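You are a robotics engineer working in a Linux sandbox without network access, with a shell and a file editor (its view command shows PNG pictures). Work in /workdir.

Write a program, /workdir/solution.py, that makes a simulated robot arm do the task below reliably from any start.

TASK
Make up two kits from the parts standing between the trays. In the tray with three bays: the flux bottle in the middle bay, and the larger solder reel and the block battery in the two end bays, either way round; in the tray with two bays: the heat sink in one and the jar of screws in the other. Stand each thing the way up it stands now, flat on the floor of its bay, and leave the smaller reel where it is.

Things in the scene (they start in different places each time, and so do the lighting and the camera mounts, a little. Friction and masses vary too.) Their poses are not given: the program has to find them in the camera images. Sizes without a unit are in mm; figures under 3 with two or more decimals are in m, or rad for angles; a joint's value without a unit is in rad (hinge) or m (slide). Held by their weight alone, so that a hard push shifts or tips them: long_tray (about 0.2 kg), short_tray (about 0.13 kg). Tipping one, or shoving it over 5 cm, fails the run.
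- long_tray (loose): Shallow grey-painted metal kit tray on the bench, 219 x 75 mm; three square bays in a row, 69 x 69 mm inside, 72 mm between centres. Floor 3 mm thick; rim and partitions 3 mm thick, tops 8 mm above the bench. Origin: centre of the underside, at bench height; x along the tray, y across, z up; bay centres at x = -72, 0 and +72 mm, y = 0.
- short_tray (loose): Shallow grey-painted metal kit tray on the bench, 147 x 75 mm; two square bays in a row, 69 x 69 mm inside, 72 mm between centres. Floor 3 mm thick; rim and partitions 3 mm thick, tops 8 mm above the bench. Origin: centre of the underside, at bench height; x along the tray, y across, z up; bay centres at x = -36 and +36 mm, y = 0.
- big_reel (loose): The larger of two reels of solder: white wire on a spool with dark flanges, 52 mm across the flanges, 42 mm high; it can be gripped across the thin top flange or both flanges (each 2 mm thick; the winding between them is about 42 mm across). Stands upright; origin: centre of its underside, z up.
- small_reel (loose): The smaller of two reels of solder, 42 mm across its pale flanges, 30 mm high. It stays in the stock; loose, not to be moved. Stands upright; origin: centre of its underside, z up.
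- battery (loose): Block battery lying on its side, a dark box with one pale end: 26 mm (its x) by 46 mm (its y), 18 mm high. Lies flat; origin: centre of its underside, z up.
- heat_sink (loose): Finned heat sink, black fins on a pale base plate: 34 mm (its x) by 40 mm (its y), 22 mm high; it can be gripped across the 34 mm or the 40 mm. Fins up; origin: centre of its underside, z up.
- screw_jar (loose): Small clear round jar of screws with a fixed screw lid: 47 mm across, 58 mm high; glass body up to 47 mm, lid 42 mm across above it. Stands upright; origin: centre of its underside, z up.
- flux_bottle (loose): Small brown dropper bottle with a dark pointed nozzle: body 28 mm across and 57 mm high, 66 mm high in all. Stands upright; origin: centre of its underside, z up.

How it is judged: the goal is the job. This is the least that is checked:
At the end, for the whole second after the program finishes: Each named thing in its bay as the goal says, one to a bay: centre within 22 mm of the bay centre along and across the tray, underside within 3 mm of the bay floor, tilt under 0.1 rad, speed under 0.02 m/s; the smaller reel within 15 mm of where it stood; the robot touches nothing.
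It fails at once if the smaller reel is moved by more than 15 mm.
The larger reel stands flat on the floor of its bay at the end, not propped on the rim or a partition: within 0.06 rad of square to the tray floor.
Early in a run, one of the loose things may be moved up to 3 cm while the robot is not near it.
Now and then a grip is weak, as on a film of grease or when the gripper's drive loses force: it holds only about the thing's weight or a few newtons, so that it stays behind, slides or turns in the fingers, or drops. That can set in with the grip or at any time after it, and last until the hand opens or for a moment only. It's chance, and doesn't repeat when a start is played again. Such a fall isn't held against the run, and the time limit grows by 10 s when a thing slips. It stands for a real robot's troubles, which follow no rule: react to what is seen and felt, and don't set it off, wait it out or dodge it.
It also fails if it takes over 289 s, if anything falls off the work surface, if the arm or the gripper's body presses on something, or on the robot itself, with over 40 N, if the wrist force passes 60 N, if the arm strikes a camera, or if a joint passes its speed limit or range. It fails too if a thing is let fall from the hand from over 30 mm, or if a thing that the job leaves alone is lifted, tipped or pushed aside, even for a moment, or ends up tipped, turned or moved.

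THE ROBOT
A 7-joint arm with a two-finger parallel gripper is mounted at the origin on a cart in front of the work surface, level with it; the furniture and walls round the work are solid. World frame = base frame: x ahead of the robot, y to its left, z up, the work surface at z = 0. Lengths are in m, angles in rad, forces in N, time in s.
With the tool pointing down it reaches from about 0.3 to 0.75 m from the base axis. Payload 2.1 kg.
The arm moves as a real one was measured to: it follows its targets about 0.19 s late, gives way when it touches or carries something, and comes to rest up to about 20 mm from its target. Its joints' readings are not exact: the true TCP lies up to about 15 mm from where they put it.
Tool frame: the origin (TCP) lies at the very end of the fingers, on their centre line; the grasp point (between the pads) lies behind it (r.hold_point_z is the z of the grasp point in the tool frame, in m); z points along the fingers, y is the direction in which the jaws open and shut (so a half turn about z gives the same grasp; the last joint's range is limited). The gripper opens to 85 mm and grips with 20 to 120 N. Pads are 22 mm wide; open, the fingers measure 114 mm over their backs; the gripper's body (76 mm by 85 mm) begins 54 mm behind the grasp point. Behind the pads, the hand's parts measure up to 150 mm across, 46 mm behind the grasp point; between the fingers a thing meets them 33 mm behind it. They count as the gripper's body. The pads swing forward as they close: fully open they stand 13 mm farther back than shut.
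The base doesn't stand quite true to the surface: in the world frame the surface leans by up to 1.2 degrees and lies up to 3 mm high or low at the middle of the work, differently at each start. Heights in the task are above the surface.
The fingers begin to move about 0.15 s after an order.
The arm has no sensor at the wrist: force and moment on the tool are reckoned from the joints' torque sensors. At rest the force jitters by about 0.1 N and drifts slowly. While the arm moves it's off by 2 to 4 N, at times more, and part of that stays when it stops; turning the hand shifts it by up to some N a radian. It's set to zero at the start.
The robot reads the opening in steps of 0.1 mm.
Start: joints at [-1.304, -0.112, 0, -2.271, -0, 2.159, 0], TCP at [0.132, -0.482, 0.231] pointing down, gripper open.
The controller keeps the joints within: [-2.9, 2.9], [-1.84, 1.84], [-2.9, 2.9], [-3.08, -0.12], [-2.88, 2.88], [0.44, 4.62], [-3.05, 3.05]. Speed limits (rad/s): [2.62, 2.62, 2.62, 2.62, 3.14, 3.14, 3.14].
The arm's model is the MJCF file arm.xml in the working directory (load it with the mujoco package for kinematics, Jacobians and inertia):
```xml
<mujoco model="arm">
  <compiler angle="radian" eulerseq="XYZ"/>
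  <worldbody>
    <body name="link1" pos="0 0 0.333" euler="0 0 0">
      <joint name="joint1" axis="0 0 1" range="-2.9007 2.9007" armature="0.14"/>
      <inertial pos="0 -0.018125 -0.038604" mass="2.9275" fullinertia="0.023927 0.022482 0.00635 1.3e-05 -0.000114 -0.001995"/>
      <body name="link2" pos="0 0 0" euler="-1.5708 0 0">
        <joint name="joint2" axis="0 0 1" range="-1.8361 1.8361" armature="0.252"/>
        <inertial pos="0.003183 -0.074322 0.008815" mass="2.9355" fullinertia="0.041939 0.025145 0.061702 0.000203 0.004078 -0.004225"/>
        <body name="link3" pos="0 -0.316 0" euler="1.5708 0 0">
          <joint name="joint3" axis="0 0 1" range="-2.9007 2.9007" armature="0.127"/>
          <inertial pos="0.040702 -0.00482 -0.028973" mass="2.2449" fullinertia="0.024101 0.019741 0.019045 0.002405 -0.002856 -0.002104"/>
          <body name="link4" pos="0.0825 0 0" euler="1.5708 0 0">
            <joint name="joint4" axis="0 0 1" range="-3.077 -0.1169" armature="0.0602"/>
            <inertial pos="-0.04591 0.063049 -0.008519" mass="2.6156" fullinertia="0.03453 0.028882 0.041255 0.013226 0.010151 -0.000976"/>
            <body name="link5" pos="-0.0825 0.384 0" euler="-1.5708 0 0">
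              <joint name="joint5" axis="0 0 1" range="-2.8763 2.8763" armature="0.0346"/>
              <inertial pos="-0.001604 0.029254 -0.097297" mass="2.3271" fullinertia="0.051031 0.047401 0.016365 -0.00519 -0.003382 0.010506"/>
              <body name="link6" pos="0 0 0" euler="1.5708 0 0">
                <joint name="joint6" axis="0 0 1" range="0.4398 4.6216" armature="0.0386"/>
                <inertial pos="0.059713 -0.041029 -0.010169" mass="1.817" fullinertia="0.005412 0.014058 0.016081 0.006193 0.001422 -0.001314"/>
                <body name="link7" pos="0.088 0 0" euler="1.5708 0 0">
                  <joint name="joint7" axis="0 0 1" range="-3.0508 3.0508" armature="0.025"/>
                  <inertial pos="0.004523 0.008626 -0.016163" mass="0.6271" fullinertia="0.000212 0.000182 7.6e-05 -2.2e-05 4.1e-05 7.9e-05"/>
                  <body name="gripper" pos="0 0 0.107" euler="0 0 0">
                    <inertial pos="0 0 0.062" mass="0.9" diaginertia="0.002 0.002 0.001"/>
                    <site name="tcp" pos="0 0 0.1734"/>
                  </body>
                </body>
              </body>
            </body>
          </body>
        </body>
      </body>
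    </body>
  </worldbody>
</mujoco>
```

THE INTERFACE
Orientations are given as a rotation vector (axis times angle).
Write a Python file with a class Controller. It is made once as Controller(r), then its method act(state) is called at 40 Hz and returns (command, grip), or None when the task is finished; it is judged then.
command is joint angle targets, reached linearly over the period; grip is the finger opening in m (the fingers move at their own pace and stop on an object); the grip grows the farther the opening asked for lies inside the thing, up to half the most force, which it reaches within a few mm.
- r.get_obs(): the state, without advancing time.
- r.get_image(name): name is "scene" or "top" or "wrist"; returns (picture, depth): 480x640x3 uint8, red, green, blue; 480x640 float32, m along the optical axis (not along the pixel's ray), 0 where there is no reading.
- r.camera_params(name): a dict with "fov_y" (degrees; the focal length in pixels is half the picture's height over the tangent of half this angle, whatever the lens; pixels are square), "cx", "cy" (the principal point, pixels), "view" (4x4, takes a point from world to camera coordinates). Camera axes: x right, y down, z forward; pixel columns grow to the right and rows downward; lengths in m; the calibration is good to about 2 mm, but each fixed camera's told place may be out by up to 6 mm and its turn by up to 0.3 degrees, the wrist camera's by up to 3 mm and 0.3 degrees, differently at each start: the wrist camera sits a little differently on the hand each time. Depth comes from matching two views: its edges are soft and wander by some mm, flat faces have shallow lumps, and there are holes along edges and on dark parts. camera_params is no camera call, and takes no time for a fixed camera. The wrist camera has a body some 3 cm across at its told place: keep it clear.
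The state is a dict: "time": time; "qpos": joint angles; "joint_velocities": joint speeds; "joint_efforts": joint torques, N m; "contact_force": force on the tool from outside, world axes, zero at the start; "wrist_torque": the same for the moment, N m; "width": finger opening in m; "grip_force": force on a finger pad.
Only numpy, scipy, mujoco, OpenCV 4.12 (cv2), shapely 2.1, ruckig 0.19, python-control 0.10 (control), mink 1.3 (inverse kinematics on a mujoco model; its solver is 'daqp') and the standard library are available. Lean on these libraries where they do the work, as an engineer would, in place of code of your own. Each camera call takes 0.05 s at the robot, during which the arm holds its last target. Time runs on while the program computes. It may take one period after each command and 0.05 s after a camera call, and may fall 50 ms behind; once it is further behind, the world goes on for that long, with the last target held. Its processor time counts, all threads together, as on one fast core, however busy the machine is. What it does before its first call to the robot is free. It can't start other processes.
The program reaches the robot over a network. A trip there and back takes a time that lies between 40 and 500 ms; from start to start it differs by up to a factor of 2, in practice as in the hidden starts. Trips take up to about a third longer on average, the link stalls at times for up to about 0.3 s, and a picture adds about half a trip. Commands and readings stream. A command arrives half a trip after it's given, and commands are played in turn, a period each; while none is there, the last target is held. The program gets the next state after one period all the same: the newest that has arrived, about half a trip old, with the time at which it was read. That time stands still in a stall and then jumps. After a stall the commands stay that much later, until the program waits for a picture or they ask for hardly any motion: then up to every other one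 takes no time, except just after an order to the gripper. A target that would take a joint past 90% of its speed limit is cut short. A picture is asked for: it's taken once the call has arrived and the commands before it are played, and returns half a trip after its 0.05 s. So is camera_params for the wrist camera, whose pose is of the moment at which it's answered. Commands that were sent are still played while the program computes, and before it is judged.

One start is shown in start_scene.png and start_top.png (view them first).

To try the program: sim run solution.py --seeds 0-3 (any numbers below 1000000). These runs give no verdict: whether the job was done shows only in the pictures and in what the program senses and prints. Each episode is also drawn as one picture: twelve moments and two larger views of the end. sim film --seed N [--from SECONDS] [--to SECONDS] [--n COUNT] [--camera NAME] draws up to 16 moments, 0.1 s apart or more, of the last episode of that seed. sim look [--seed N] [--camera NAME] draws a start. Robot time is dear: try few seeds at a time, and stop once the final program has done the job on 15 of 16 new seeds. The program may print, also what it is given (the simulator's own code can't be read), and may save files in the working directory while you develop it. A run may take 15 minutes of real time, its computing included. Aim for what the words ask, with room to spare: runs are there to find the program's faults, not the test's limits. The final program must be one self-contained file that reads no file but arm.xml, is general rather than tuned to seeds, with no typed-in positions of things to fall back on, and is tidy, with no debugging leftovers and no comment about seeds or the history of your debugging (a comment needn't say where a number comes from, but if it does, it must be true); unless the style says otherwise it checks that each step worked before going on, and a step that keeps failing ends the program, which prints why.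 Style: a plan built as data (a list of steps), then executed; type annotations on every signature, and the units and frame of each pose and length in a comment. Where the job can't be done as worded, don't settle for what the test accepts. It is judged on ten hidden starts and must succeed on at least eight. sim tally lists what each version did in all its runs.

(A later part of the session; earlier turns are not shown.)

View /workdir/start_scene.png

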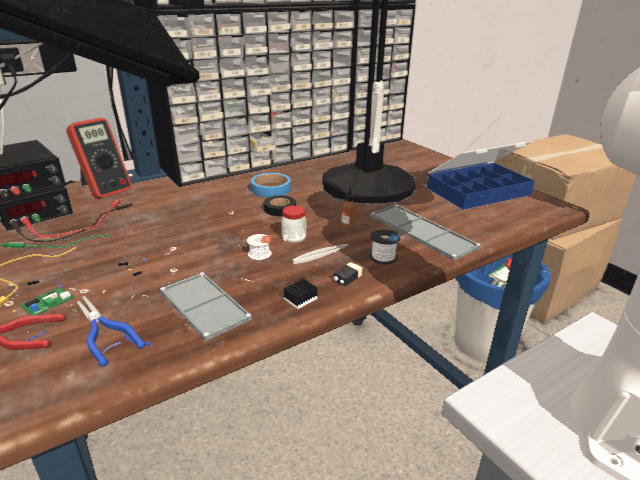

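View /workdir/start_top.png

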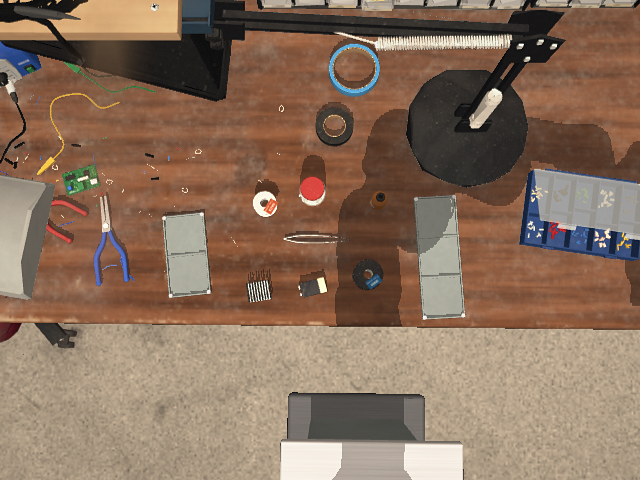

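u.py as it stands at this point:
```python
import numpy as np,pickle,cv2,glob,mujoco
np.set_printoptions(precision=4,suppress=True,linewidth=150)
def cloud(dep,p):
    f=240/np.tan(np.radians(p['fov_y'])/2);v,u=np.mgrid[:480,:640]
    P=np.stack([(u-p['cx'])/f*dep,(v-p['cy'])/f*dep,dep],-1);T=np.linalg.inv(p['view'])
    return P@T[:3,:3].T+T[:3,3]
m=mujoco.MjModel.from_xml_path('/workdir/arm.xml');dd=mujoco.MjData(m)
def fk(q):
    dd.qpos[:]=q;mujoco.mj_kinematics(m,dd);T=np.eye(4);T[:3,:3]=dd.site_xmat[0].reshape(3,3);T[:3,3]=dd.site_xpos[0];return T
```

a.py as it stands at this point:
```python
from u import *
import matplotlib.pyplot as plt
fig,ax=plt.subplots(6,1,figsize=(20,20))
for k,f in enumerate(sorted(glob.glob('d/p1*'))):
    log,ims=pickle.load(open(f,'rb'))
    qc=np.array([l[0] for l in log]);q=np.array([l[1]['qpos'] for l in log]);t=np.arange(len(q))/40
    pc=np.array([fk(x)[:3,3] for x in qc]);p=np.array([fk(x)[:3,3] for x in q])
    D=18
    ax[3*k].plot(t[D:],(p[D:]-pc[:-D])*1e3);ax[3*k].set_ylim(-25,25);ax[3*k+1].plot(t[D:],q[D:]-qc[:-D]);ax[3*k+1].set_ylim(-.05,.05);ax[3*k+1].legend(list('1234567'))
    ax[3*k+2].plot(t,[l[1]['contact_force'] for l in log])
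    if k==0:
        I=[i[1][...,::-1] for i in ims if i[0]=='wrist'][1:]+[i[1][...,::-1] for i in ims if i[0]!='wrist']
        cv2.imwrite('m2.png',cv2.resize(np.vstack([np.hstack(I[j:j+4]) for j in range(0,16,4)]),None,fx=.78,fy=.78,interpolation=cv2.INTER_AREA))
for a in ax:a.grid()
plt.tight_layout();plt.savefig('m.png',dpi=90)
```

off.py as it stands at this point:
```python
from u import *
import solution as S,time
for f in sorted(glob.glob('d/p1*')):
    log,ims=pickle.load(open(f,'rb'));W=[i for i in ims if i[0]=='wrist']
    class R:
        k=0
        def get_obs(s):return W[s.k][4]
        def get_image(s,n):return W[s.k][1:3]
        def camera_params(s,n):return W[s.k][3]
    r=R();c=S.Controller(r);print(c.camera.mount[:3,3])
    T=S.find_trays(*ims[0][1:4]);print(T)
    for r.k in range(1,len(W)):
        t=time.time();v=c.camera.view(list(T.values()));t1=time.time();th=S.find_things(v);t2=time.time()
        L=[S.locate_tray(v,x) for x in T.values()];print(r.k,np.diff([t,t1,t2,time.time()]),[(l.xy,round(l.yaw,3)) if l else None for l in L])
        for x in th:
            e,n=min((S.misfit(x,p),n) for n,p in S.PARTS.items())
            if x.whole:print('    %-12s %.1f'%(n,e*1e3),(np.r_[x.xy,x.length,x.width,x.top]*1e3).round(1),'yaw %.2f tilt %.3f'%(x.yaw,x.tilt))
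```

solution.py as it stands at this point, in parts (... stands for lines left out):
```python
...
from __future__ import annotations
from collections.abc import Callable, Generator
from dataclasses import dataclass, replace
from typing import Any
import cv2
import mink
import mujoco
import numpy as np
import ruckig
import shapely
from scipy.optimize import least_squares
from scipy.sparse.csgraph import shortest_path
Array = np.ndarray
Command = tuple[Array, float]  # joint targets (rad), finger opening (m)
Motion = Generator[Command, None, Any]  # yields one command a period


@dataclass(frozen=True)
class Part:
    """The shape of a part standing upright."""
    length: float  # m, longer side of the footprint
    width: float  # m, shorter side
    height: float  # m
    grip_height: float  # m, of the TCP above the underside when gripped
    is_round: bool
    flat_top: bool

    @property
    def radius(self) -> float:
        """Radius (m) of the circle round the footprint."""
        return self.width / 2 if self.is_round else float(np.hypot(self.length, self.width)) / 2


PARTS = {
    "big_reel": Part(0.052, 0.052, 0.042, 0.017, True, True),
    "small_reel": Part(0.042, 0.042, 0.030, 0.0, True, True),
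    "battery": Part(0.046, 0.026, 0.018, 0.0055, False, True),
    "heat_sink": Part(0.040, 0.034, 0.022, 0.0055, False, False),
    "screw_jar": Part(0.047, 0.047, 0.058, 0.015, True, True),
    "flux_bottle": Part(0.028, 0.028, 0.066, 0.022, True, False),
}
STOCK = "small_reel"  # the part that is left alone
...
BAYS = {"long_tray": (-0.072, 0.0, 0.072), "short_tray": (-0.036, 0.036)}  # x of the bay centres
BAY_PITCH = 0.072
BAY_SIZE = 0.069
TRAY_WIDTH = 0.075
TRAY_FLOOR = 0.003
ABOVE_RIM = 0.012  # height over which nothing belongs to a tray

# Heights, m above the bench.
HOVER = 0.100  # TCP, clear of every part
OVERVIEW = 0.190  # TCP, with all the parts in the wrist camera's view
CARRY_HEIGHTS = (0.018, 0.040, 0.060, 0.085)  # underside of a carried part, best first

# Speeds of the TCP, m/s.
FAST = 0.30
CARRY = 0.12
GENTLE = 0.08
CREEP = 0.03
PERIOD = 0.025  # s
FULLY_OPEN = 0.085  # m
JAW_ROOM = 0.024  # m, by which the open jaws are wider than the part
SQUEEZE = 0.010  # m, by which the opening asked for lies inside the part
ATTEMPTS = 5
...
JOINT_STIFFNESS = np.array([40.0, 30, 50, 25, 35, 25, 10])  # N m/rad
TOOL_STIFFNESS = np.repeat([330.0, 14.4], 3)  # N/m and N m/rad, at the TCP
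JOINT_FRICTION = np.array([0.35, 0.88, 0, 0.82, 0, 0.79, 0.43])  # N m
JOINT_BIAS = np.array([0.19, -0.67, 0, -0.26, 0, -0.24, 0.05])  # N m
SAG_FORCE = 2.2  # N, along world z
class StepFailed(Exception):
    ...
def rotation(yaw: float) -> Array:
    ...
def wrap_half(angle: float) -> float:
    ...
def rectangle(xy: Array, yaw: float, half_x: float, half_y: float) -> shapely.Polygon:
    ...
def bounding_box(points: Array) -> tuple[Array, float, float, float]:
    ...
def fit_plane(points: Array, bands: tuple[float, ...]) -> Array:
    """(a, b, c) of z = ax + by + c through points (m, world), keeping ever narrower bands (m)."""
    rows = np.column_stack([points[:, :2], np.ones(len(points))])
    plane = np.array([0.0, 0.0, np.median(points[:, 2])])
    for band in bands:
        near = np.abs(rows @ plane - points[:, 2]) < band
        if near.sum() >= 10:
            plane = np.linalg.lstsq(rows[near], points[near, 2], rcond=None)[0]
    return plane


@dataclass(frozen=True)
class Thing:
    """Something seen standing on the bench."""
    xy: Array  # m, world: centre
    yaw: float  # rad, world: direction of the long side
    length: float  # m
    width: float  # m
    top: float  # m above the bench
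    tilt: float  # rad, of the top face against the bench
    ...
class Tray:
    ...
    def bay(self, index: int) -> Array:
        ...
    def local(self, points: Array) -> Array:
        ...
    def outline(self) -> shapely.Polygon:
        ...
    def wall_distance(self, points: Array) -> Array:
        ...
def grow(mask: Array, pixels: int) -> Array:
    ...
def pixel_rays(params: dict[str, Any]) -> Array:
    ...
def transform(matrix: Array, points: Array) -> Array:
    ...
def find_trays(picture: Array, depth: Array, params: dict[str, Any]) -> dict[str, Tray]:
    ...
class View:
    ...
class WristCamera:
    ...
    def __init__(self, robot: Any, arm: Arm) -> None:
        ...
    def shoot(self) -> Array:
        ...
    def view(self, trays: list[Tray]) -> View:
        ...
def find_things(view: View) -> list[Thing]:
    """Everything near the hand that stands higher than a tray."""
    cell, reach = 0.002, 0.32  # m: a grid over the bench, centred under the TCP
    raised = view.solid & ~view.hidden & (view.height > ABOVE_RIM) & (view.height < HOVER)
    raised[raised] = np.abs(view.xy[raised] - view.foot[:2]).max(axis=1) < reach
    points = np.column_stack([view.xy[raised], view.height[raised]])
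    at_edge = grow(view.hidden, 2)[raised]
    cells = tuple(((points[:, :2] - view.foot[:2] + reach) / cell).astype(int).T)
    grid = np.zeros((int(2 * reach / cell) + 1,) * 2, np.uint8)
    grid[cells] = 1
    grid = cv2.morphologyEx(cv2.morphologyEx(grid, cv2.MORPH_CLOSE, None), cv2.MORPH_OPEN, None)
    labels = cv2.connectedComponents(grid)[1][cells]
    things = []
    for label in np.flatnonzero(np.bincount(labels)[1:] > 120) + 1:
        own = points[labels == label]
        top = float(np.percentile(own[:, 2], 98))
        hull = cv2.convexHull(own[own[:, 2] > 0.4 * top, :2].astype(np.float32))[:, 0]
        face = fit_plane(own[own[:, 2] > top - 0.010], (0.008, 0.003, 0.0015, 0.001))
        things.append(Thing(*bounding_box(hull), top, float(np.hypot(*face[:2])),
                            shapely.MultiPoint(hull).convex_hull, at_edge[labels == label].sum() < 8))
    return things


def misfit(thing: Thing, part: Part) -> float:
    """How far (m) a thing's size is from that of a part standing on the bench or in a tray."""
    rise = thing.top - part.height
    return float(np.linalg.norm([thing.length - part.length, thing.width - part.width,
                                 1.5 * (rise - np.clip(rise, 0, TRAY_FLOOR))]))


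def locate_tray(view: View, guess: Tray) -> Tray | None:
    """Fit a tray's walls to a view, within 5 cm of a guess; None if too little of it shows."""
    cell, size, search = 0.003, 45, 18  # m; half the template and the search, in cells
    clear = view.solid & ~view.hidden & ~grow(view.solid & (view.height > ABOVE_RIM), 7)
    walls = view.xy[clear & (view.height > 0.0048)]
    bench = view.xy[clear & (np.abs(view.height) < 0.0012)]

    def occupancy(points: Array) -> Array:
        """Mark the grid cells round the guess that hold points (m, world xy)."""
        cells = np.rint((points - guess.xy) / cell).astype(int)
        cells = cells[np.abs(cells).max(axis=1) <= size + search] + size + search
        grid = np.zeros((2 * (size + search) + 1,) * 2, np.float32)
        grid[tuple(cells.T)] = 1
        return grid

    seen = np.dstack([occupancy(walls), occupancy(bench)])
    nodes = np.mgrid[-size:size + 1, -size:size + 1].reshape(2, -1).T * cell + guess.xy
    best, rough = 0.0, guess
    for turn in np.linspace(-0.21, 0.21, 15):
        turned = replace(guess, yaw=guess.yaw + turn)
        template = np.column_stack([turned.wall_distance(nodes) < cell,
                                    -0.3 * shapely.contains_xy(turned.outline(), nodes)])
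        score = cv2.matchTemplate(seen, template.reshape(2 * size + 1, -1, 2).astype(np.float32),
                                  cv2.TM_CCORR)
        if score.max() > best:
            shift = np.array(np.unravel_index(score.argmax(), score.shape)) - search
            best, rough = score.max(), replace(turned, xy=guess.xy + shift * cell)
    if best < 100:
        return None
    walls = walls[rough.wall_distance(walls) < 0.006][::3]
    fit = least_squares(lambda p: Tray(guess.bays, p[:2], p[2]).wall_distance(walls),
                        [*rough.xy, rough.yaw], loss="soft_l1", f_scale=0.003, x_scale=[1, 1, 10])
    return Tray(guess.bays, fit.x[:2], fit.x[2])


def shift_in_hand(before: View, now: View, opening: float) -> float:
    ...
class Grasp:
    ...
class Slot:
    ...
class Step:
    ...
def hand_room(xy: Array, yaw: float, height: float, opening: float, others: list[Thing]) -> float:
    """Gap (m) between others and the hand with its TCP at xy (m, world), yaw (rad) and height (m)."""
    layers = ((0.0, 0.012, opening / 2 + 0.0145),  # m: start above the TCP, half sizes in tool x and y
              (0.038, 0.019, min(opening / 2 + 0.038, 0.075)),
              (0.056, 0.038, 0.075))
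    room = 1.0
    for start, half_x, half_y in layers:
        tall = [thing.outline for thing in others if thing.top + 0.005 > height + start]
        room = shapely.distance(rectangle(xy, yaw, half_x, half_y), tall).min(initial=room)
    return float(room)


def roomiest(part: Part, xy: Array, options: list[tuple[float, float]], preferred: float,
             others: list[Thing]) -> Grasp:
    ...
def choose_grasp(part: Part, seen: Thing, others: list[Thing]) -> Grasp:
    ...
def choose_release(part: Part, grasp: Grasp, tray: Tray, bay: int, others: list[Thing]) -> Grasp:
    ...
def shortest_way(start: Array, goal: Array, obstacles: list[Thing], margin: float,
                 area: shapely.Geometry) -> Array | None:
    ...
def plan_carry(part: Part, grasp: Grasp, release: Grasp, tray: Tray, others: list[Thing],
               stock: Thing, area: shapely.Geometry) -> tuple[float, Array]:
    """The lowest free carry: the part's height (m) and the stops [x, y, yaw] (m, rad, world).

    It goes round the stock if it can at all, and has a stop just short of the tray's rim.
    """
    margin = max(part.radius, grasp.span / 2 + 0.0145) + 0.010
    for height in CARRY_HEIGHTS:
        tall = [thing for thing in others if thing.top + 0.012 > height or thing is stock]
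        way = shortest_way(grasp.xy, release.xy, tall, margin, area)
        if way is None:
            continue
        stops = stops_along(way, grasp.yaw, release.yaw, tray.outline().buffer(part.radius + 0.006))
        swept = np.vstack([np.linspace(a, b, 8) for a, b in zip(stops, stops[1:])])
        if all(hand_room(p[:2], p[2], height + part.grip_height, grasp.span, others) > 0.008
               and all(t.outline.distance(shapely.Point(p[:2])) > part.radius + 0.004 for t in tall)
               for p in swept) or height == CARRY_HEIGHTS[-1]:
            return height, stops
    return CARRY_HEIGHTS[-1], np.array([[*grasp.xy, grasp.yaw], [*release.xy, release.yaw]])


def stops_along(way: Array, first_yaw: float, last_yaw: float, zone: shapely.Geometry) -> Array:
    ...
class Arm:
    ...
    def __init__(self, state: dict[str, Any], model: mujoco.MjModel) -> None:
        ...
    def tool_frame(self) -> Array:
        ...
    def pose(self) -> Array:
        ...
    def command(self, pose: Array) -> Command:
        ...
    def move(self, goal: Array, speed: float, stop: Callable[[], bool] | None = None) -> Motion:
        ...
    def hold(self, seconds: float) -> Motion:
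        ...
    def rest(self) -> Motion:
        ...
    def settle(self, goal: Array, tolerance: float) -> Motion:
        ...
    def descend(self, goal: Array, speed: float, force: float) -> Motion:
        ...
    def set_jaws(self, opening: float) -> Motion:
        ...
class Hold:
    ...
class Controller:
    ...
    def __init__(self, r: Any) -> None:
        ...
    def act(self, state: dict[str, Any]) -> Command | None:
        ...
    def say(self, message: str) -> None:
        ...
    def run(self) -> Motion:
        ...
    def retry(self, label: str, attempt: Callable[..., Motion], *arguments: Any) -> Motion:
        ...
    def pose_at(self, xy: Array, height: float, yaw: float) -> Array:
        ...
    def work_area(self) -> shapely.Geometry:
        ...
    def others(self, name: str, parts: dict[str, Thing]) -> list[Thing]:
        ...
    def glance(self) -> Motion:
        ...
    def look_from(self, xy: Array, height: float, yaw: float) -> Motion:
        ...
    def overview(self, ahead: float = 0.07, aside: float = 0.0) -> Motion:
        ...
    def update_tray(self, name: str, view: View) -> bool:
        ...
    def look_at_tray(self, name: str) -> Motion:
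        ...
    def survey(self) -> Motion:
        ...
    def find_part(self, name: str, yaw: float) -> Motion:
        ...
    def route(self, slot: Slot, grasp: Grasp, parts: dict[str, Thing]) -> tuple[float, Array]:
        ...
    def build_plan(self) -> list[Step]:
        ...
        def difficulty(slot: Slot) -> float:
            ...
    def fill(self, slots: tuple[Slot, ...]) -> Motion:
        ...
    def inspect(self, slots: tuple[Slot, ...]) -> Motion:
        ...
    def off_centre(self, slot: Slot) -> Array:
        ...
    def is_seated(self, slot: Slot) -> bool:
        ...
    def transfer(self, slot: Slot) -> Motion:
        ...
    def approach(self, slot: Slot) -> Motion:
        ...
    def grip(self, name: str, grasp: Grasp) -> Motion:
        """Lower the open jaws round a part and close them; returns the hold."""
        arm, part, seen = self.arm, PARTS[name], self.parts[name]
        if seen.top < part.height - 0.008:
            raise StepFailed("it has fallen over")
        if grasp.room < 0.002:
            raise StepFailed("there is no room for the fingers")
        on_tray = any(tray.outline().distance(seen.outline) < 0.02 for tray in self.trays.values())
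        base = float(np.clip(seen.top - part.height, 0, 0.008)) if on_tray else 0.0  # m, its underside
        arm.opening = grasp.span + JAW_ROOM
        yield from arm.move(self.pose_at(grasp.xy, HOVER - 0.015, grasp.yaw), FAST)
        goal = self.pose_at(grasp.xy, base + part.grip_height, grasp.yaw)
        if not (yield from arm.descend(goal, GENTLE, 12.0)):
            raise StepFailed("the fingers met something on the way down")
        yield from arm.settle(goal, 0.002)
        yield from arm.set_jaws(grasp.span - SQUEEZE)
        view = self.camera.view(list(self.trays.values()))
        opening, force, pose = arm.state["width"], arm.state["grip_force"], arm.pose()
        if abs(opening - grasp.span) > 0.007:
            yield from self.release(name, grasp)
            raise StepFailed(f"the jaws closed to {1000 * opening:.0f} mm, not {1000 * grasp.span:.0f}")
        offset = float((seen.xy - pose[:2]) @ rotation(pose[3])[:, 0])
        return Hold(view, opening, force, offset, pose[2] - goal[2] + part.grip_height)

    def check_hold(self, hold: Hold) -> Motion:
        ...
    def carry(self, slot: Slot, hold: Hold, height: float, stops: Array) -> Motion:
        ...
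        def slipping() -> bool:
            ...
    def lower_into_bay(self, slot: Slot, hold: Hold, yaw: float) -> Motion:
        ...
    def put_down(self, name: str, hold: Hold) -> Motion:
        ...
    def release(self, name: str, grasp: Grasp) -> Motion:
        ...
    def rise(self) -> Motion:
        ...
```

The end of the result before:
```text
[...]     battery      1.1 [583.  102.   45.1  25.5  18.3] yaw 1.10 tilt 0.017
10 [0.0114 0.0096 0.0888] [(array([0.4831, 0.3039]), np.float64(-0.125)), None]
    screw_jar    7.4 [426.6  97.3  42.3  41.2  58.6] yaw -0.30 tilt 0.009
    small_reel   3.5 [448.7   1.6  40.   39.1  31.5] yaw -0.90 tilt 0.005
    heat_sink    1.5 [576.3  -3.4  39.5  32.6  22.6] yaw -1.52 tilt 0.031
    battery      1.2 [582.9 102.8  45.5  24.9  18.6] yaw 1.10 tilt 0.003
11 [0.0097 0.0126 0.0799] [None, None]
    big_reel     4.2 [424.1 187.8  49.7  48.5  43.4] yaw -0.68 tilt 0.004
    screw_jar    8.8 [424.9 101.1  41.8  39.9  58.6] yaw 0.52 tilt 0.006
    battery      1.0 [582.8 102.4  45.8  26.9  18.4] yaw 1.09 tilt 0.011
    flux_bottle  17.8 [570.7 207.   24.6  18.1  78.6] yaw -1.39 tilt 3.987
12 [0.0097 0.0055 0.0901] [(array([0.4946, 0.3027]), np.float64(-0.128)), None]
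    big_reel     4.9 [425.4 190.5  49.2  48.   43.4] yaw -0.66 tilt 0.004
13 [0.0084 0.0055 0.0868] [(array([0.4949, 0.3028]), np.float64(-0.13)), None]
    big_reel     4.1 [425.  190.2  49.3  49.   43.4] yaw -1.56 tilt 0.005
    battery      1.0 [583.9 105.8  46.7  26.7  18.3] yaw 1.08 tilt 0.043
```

```bash
cd /workdir; cat > a.py <<'E'
from u import *
import solution as S, matplotlib.pyplot as plt
log,ims=pickle.load(open(sorted(glob.glob('d/p1*'))[0],'rb'));W=[i for i in ims if i[0]=='wrist']
class R:
    k=0
    def get_obs(s):return W[s.k][4]
    def get_image(s,n):return W[s.k][1:3]
    def camera_params(s,n):return W[s.k][3]
r=R();c=S.Controller(r)
fig,ax=plt.subplots(3,4,figsize=(20,15))
for j,(r.k,p) in enumerate([(5,(.419,.19)),(9,(.419,.19)),(12,(.419,.19)),(4,(.446,.09))]):
    v=c.camera.view([]);mk=(np.linalg.norm(v.xy-p,axis=2)<.035)&(W[r.k][2]>0)&(v.height>.003)&~v.hidden
    ax[0,j].scatter(v.xy[mk][:,0],v.height[mk],c=W[r.k][1][mk]/255,s=4);ax[1,j].scatter(v.xy[mk][:,1],v.height[mk],c=v.solid[mk],s=4)
    mk&=v.solid;ax[2,j].scatter(*v.xy[mk].T,c=v.height[mk],s=6,cmap='turbo',vmin=0,vmax=.08)
for a in ax.ravel():a.grid();a.set_aspect(1)
plt.tight_layout();plt.savefig('m.png',dpi=80)
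E
python a.py
```

View /workdir/m.png

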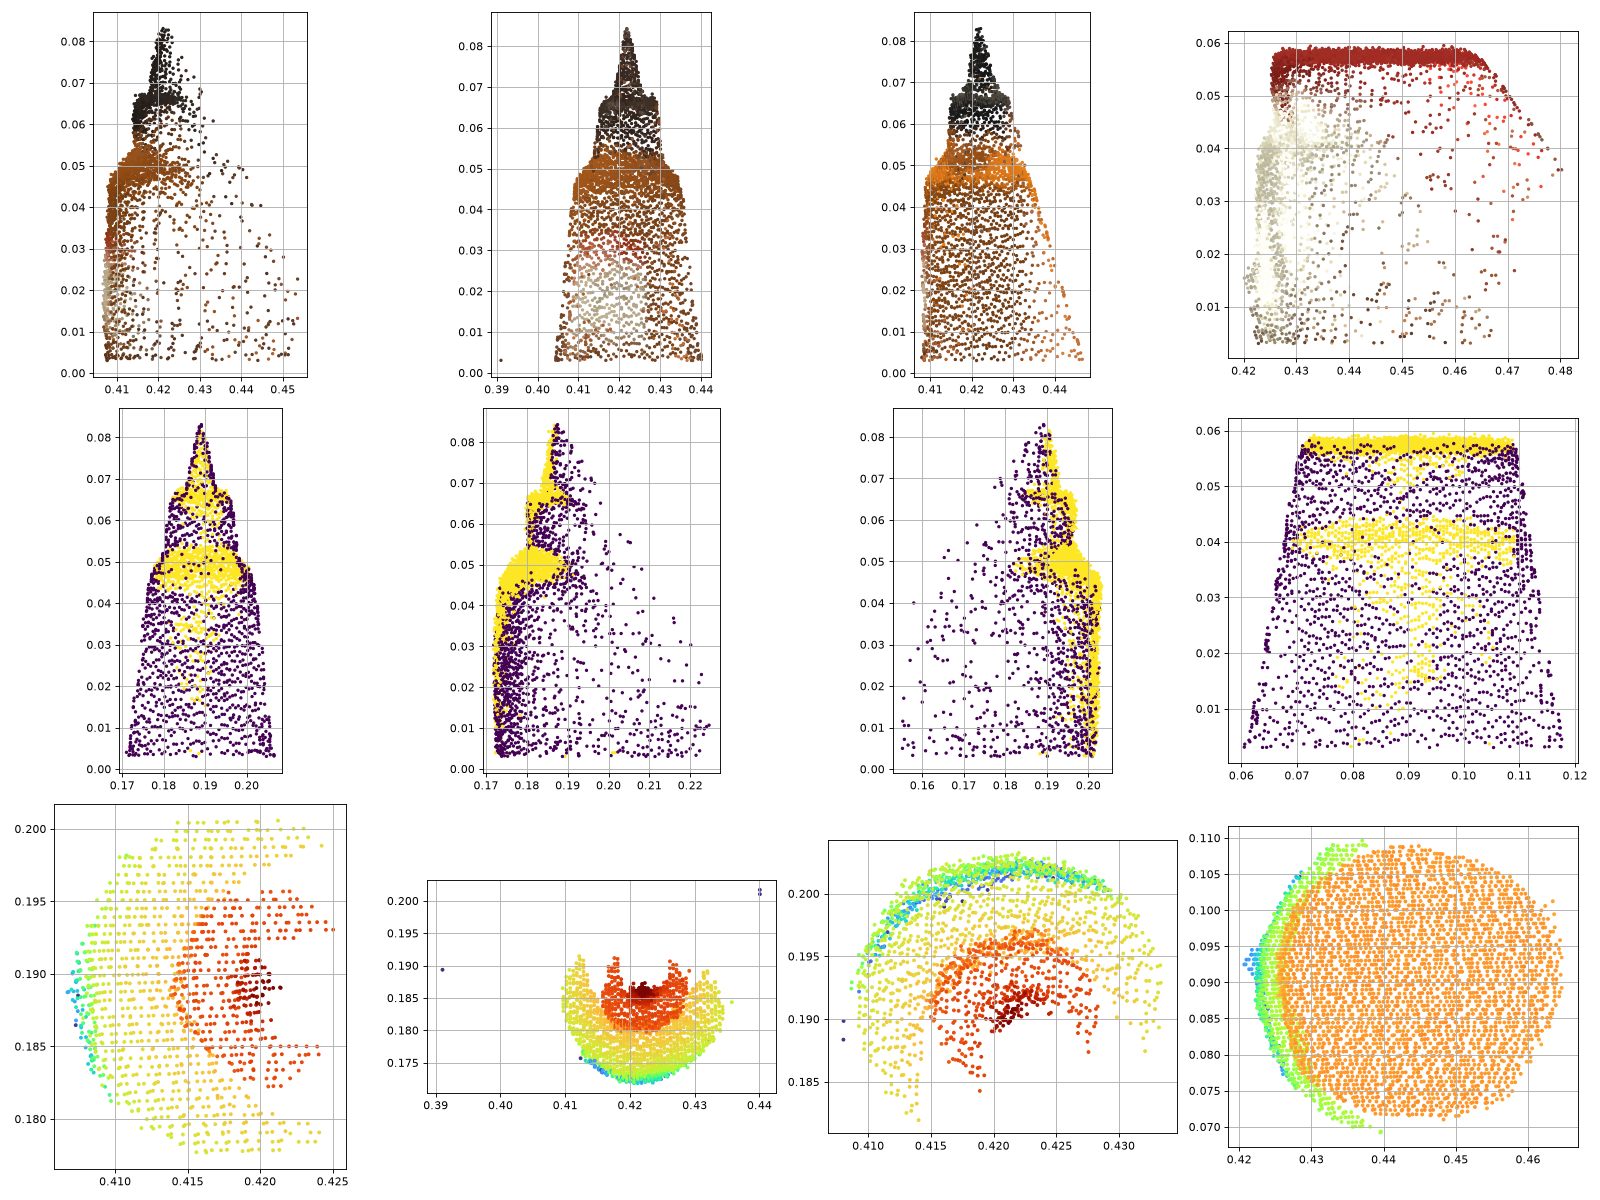

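```bash
cd /workdir; cat > ed.py <<'E'
def ed(*pairs,f='/workdir/solution.py'):
    s=open(f).read()
    for a,b in zip(pairs[::2],pairs[1::2]):
        assert s.count(a)==1,(s.count(a),a)
        s=s.replace(a,b)
    open(f,'w').write(s)
E
python - <<'E'
from ed import ed
s=open('solution.py').read()
old=s[s.index('PARTS = {'):s.index('STOCK =')]
ed(old,'''PARTS = {
    "big_reel": Part(0.052, 0.052, 0.042, (0.049, 0.048), 0.017, is_round=True, flat_top=True),
    "small_reel": Part(0.042, 0.042, 0.030, (0.040, 0.039), 0.0, is_round=True, flat_top=True),
    "battery": Part(0.046, 0.026, 0.018, (0.046, 0.026), 0.0055, is_round=False, flat_top=False),
    "heat_sink": Part(0.040, 0.034, 0.022, (0.040, 0.033), 0.0055, is_round=False, flat_top=False),
    "screw_jar": Part(0.047, 0.047, 0.058, (0.042, 0.040), 0.015, is_round=True, flat_top=True),
    "flux_bottle": Part(0.028, 0.028, 0.066, (0.024, 0.019), 0.022, is_round=True, flat_top=False),
}
''',
'''    height: float  # m
    grip_height''','''    height: float  # m
    seen_size: tuple[float, float]  # m, length and width of what the wrist camera's depth shows
    grip_height''',
'''    flat_top: bool
''','''    flat_top: bool  # its top is wide and even enough to show a slight tilt
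''',
'''    top: float  # m above the bench
''','''    top: float  # m above the bench, not counting a thin spike
    peak: float  # m above the bench, spike and all
    top_xy: Array  # m, world: centre of the top face
''',
s[s.index('        own = points[labels == label]'):s.index('def misfit')],
'''        things.append(measure(points[labels == label], whole=at_edge[labels == label].sum() < 8))
    return things


def measure(points: Array, whole: bool) -> Thing:
    """The thing made of these points (m: world x, y and height)."""
    points = points[np.argsort(-points[:, 2])].astype(float)
    xy, height = points[:, :2], points[:, 2]
    count = np.arange(1, len(points) + 1)[:, None]
    scatter = (np.cumsum(xy ** 2, axis=0) / count - (np.cumsum(xy, axis=0) / count) ** 2).sum(axis=1)
    level = height[20 + np.argmax(scatter[20:] > 0.003 ** 2)]  # where it gets wider than a spike
    top = float(np.percentile(height[np.abs(height - level + 0.001) < 0.003], 75))
    hull = cv2.convexHull(xy[height > 0.4 * top].astype(np.float32))[:, 0]
    face = points[height > top - 0.005]
    top_xy = np.array(cv2.minEnclosingCircle((1000 * face[:, :2]).astype(np.float32))[0]) / 1000
    tilt = float(np.hypot(*fit_plane(face, (0.005, 0.002, 0.001, 0.001))[:2]))
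    return Thing(*bounding_box(hull), top, height[3], top_xy, tilt,
                 shapely.MultiPoint(hull).convex_hull, bool(whole))


def as_part(thing: Thing, part: Part) -> Thing:
    """A thing recognised as an upright part, with the part's full footprint."""
    if not part.is_round:
        return replace(thing, outline=rectangle(thing.xy, thing.yaw, part.length / 2, part.width / 2))
    xy = thing.xy if part.flat_top and thing.tilt > 0.05 else thing.top_xy
    return replace(thing, xy=xy, outline=shapely.Point(xy).buffer(part.radius))


''',
'thing.length - part.length, thing.width - part.width','thing.length - part.seen_size[0], thing.width - part.seen_size[1]',
'thing.top + 0.005 >','thing.peak + 0.004 >','thing.top + 0.012 >','thing.peak + 0.012 >',
'''    if best < 100:
        return None
    walls = walls[rough.wall_distance(walls) < 0.006][::3]
''','''    walls = walls[rough.wall_distance(walls) < 0.006][::3]
    crosswise = np.abs(rough.local(walls)[:, 1]) < 0.028
    if best < 100 or crosswise.sum() < 40:
        return None
''',
'0.060, 0.085)','0.060, 0.095)','HOVER - 0.015','HOVER')
E
python off.py | grep -E "bottle|jar|reel" | sort | awk '$2<20'
cat > dbg_tail.py <<'E'

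import pickle as _pk
_C=Controller
class _R:
    def __init__(s,r): s.r=r; s.ims=[]
    def __getattr__(s,n): return getattr(s.r,n)
    def get_image(s,n):
        o=s.r.get_image(n); s.ims.append((n,*o,s.r.get_obs())); return o
class Controller(_C):
    def __init__(s,r):
        s.log=[]; super().__init__(_R(r))
    def act(s,st):
        try: o=super().act(st)
        except Exception:
            import traceback; print(traceback.format_exc()); o=None
        if o is None:
            k=int(s.robot.ims[1][1].sum())%100000; print('log',k,'trip',s.arm.trip)
            _pk.dump((s.log,s.robot.ims,s.camera.mount),open(f'/workdir/d/r_{k}.pkl','wb'))
        else: s.log.append((s.arm.aim.copy(),o,st))
        return o
    def grip(s,n,g):
        h=yield from super().grip(n,g)
        s.say(f'  grip {n} yaw {g.yaw:.2f} room {g.room*1e3:.0f} w {h.opening*1e3:.1f} F {h.force:.0f} off {h.offset*1e3:.1f} h {h.height*1e3:.1f}'); return h
    def check_hold(s,h):
        v=yield from super().check_hold(h)
        s.sh=getattr(s,'sh',[])+[(round(shift_in_hand(h.view,v,h.opening)*1e3,1),round(s.arm.state['grip_force']),round(float(s.arm.pose()[2]-v.foot[2]-h.height)*1e3))]; return v
    def lower_into_bay(s,slot,h,yaw):
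        yield from super().lower_into_bay(slot,h,yaw)
        p=s.arm.pose(); s.say(f'  down {(p[2]-s.pose_at(p[:2],h.height+.003,0)[2])*1e3:.1f} holds {s.sh}'); s.sh=[]
E
cat solution.py dbg_tail.py > dbg.py; time sim run dbg.py --seeds 0-1
```

```text
    big_reel     0.1 [584.8  74.8  49.   47.9  42.3] yaw -0.78 tilt 0.002
    big_reel     0.2 [425.4 190.5  49.2  48.   42.5] yaw -0.66 tilt 0.004
    big_reel     0.3 [583.6  75.   49.2  48.2  42.4] yaw 0.44 tilt 0.004
    big_reel     0.4 [424.  190.6  49.   48.4  42.4] yaw 1.55 tilt 0.005
    big_reel     0.6 [584.9  75.   48.8  48.5  42.4] yaw -1.06 tilt 0.004
    big_reel     0.6 [585.1  76.4  48.4  48.1  42.4] yaw -1.14 tilt 0.002
    big_reel     0.7 [423.9 188.8  48.7  48.7  42.4] yaw 0.56 tilt 0.005
    big_reel     0.8 [424.1 187.8  49.7  48.5  42.4] yaw -0.68 tilt 0.004
    big_reel     0.9 [425.2 187.8  49.9  48.   42.4] yaw -0.86 tilt 0.005
    big_reel     1.0 [425.  190.2  49.3  49.   42.5] yaw -1.56 tilt 0.005
    big_reel     1.2 [584.2  70.7  50.   47.3  42.4] yaw 1.09 tilt 0.002
    flux_bottle  0.6 [418.2 183.3  24.1  19.6  66.4] yaw -0.56 tilt 0.231
    flux_bottle  0.8 [421.7 181.1  24.8  18.8  66.6] yaw -0.14 tilt 0.160
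    flux_bottle  0.8 [574.1 204.1  24.5  18.4  66.3] yaw -0.66 tilt 0.171
    flux_bottle  0.9 [420.7 194.1  24.5  18.2  66.3] yaw 0.24 tilt 0.248
    flux_bottle  1.1 [570.7 207.   24.6  18.1  66.4] yaw -1.39 tilt 0.120
    flux_bottle  1.3 [420.8 194.4  23.2  18.   66.4] yaw 0.23 tilt 0.167
    flux_bottle  1.6 [415.9 189.3  23.3  17.6  66.5] yaw 1.49 tilt 0.173
    flux_bottle  1.9 [426.4 186.3  23.9  17.1  66.5] yaw 1.54 tilt 0.101
    flux_bottle  2.6 [571.8 208.8  23.4  16.4  66.4] yaw -1.43 tilt 0.200
    screw_jar    0.3 [424.9 101.1  41.8  39.9  57.8] yaw 0.52 tilt 0.005
    screw_jar    0.3 [442.9  88.8  41.9  40.   57.8] yaw -0.25 tilt 0.002
    screw_jar    0.6 [422.3  96.9  42.5  40.3  57.9] yaw 1.15 tilt 0.003
    screw_jar    0.8 [447.3  87.7  42.   40.7  57.9] yaw -1.00 tilt 0.001
    screw_jar    1.2 [422.6  99.6  42.3  38.8  57.8] yaw 0.12 tilt 0.003
    screw_jar    1.2 [443.4  92.5  42.1  41.2  57.9] yaw -0.99 tilt 0.005
    screw_jar    1.3 [426.6  97.3  42.3  41.2  57.8] yaw -0.30 tilt 0.009
    screw_jar    1.5 [447.5  90.6  42.3  41.5  57.9] yaw 1.43 tilt 0.001
    screw_jar    1.6 [422.8 102.8  41.6  41.5  57.8] yaw 0.71 tilt 0.005
    screw_jar    2.3 [446.8  89.9  40.6  38.3  57.9] yaw 0.42 tilt 0.004
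    screw_jar    3.6 [425.3  98.8  38.7  38.6  57.9] yaw -0.04 tilt 0.003
    small_reel   0.2 [423.4   0.5  40.2  39.   30.5] yaw 0.82 tilt 0.004
    small_reel   0.2 [424.3   1.2  39.8  39.1  30.5] yaw -0.69 tilt 0.005
    small_reel   0.2 [448.7   1.6  40.   39.1  30.5] yaw -0.90 tilt 0.005
    small_reel   0.6 [424.6   0.5  40.2  39.6  30.5] yaw 0.82 tilt 0.006
    small_reel   0.6 [448.7   1.2  39.4  39.1  30.5] yaw 0.67 tilt 0.011
    small_reel   0.7 [424.3   0.4  39.5  38.6  30.4] yaw 0.82 tilt 0.004
    small_reel   1.0 [423.1  -0.7  40.1  39.9  30.5] yaw 0.77 tilt 0.007
    small_reel   1.2 [446.5  -3.1  39.   38.4  30.5] yaw -0.18 tilt 0.005
    small_reel   1.3 [447.4   0.7  40.4  37.7  30.4] yaw -0.44 tilt 0.009
    small_reel   1.4 [447.1   0.8  41.2  39.7  30.5] yaw -1.05 tilt 0.004
    small_reel   1.9 [423.   -3.6  38.3  38.2  30.5] yaw 0.82 tilt 0.009
seed 0: stopped at 197.32 s: the program stopped with an error, or used up its computing time (197.32 s, 1.79 s of it while the program computed)
  peaks (forces smoothed over 0.04 s; joint_speed as a share of its limit): {'wrist_N': 9.81, 'joint_speed': 0.48}
  printed:
    Traceback (most recent call last):
      File "/workdir/dbg.py", line 942, in act
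        _pk.dump((s.log,s.robot.ims,s.camera.mount),open(f'/workdir/d/r_{k}.pkl','wb'))
        ~~~~~~~~^^^^^^^^^^^^^^^^^^^^^^^^^^^^^^^^^^^^^^^^^^^^^^^^^^^^^^^^^^^^^^^^^^^^^^^
    OSError: [Errno 27] File too large
    [ 26.5 s] heat_sink, attempt 1: the wrist camera does not see the bench
    [ 43.9 s]   grip heat_sink yaw 0.52 room 74 w 39.0 F 62 off 2.3 h 5.5
    [ 54.4 s]   down -0.7 holds [(0.9, 62, 20), (1.0, 62, 16), (0.9, 62, 17)]
    [ 59.8 s] heat_sink is in bay 1 of the short_tray
    [ 71.7 s]   grip big_reel yaw -0.79 room 30 w 47.1 F 62 off -0.7 h 19.4
    [ 83.1 s]   down 0.5 holds [(0.9, 62, 15), (0.9, 62, 13), (0.9, 62, 13)]
    [ 86.4 s] big_reel is in bay 0 of the long_tray
    [ 95.2 s]   grip flux_bottle yaw 0.00 room 41 w 26.7 F 59 off 0.6 h 21.2
    [104.0 s]   down 0.2 holds [(0.9, 59, 21), (0.9, 59, 18), (0.9, 59, 18)]
    [107.3 s] flux_bottle is in bay 1 of the long_tray
    [118.1 s]   grip battery yaw -0.49 room 74 w 44.3 F 63 off 1.8 h 5.2
    [127.6 s]   down -0.6 holds [(0.9, 63, 21), (0.9, 64, 19), (0.9, 64, 19)]
    [131.2 s] battery is in bay 2 of the long_tray
    [142.8 s]   grip screw_jar yaw 0.00 room 34 w 44.9 F 62 off -3.7 h 16.7
    [162.6 s]   down -0.1 holds [(0.8, 62, 19), (0.8, 62, 16), (0.8, 62, 17), (0.8, 62, 17), (0.8, 62, 16), (0.8, 62, 16), (0.8, 62, 17), (0.8, 62, 16)]
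    [166.0 s] screw_jar is in bay 0 of the short_tray
    [182.1 s]   grip heat_sink yaw -0.05 room 8 w 39.2 F 62 off 0.4 h 4.2
    [187.7 s]   down -1.4 holds [(0.9, 62, 20), (0.7, 62, 18)]
    [193.3 s] checked screw_jar: +4.4, +0.9 mm from its bay's centre, top 60.8 mm above the bench
    [193.3 s] checked heat_sink: +4.4, -0.3 mm from its bay's centre, top 19.5 mm above the bench
    [196.4 s] checked big_reel: -2.0, -0.9 mm from its bay's centre, top 45.4 mm above the bench
    [196.4 s] checked flux_bottle: +1.1, -0.9 mm from its bay's centre, top 69.4 mm above the bench
    [196.4 s] checked battery: -3.7, +0.4 mm from its bay's centre, top 20.6 mm above the bench
    [196.4 s] both kits are made up
    log 16285 trip 0.3943999999999999
seed 1: stopped at 164.56 s: the program stopped with an error, or used up its computing time (164.56 s, 1.36 s of it while the program computed)
  peaks (forces smoothed over 0.04 s; joint_speed as a share of its limit): {'wrist_N': 9.23, 'joint_speed': 0.4}
  printed:
    Traceback (most recent call last):
      File "/workdir/dbg.py", line 942, in act
        _pk.dump((s.log,s.robot.ims,s.camera.mount),open(f'/workdir/d/r_{k}.pkl','wb'))
        ~~~~~~~~^^^^^^^^^^^^^^^^^^^^^^^^^^^^^^^^^^^^^^^^^^^^^^^^^^^^^^^^^^^^^^^^^^^^^^^
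    OSError: [Errno 27] File too large
    [ 21.3 s]   grip screw_jar yaw -0.79 room 31 w 44.7 F 63 off -1.7 h 16.8
    [ 32.9 s]   down 0.1 holds [(0.8, 62, 20), (0.8, 62, 17), (0.8, 62, 18), (0.8, 62, 17)]
    [ 36.4 s] screw_jar is in bay 0 of the short_tray
    [ 47.2 s]   grip big_reel yaw -0.79 room 27 w 47.0 F 62 off 0.3 h 16.5
    [ 62.7 s]   down 0.0 holds [(0.9, 62, 13), (0.9, 62, 11), (0.9, 62, 12), (0.9, 62, 11), (0.8, 62, 12)]
    [ 66.3 s] big_reel is in bay 0 of the long_tray
    [ 78.2 s]   grip flux_bottle yaw 0.00 room 55 w 26.5 F 59 off -2.8 h 23.8
    [ 91.6 s]   down 0.3 holds [(0.9, 59, 21), (0.9, 59, 19), (0.9, 59, 19), (0.9, 59, 19)]
    [ 95.0 s] flux_bottle is in bay 1 of the long_tray
    [116.3 s]   grip heat_sink yaw 0.37 room 88 w 39.0 F 62 off 2.5 h 5.5
    [127.8 s]   down -0.1 holds [(0.9, 62, 20), (0.9, 62, 18), (0.9, 62, 18), (0.9, 62, 18)]
    [133.4 s] heat_sink is in bay 1 of the short_tray
    [142.3 s]   grip battery yaw 0.23 room 66 w 44.3 F 64 off 0.5 h 4.9
    [155.0 s]   down 0.8 holds [(0.9, 64, 21), (0.9, 63, 17), (0.9, 63, 18)]
    [158.3 s] battery is in bay 2 of the long_tray
    [160.3 s] checked big_reel: +0.0, +0.4 mm from its bay's centre, top 45.5 mm above the bench
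    [160.3 s] checked flux_bottle: +0.1, +1.0 mm from its bay's centre, top 69.6 mm above the bench
    [160.3 s] checked battery: -1.2, -0.5 mm from its bay's centre, top 20.7 mm above the bench
    [163.7 s] checked screw_jar: +1.4, -1.5 mm from its bay's centre, top 60.9 mm above the bench
    [163.7 s] checked heat_sink: -3.8, +0.2 mm from its bay's centre, top 22.1 mm above the bench
    [163.7 s] both kits are made up
    log 50933 trip 0.39999999999999997
seed 0 drawn, picture: /workdir/pics/film_6_0.png
seed 1 drawn, picture: /workdir/pics/film_6_1.png
2 run

real	4m37.087s
user	0m0.025s
sys	0m0.003s
```

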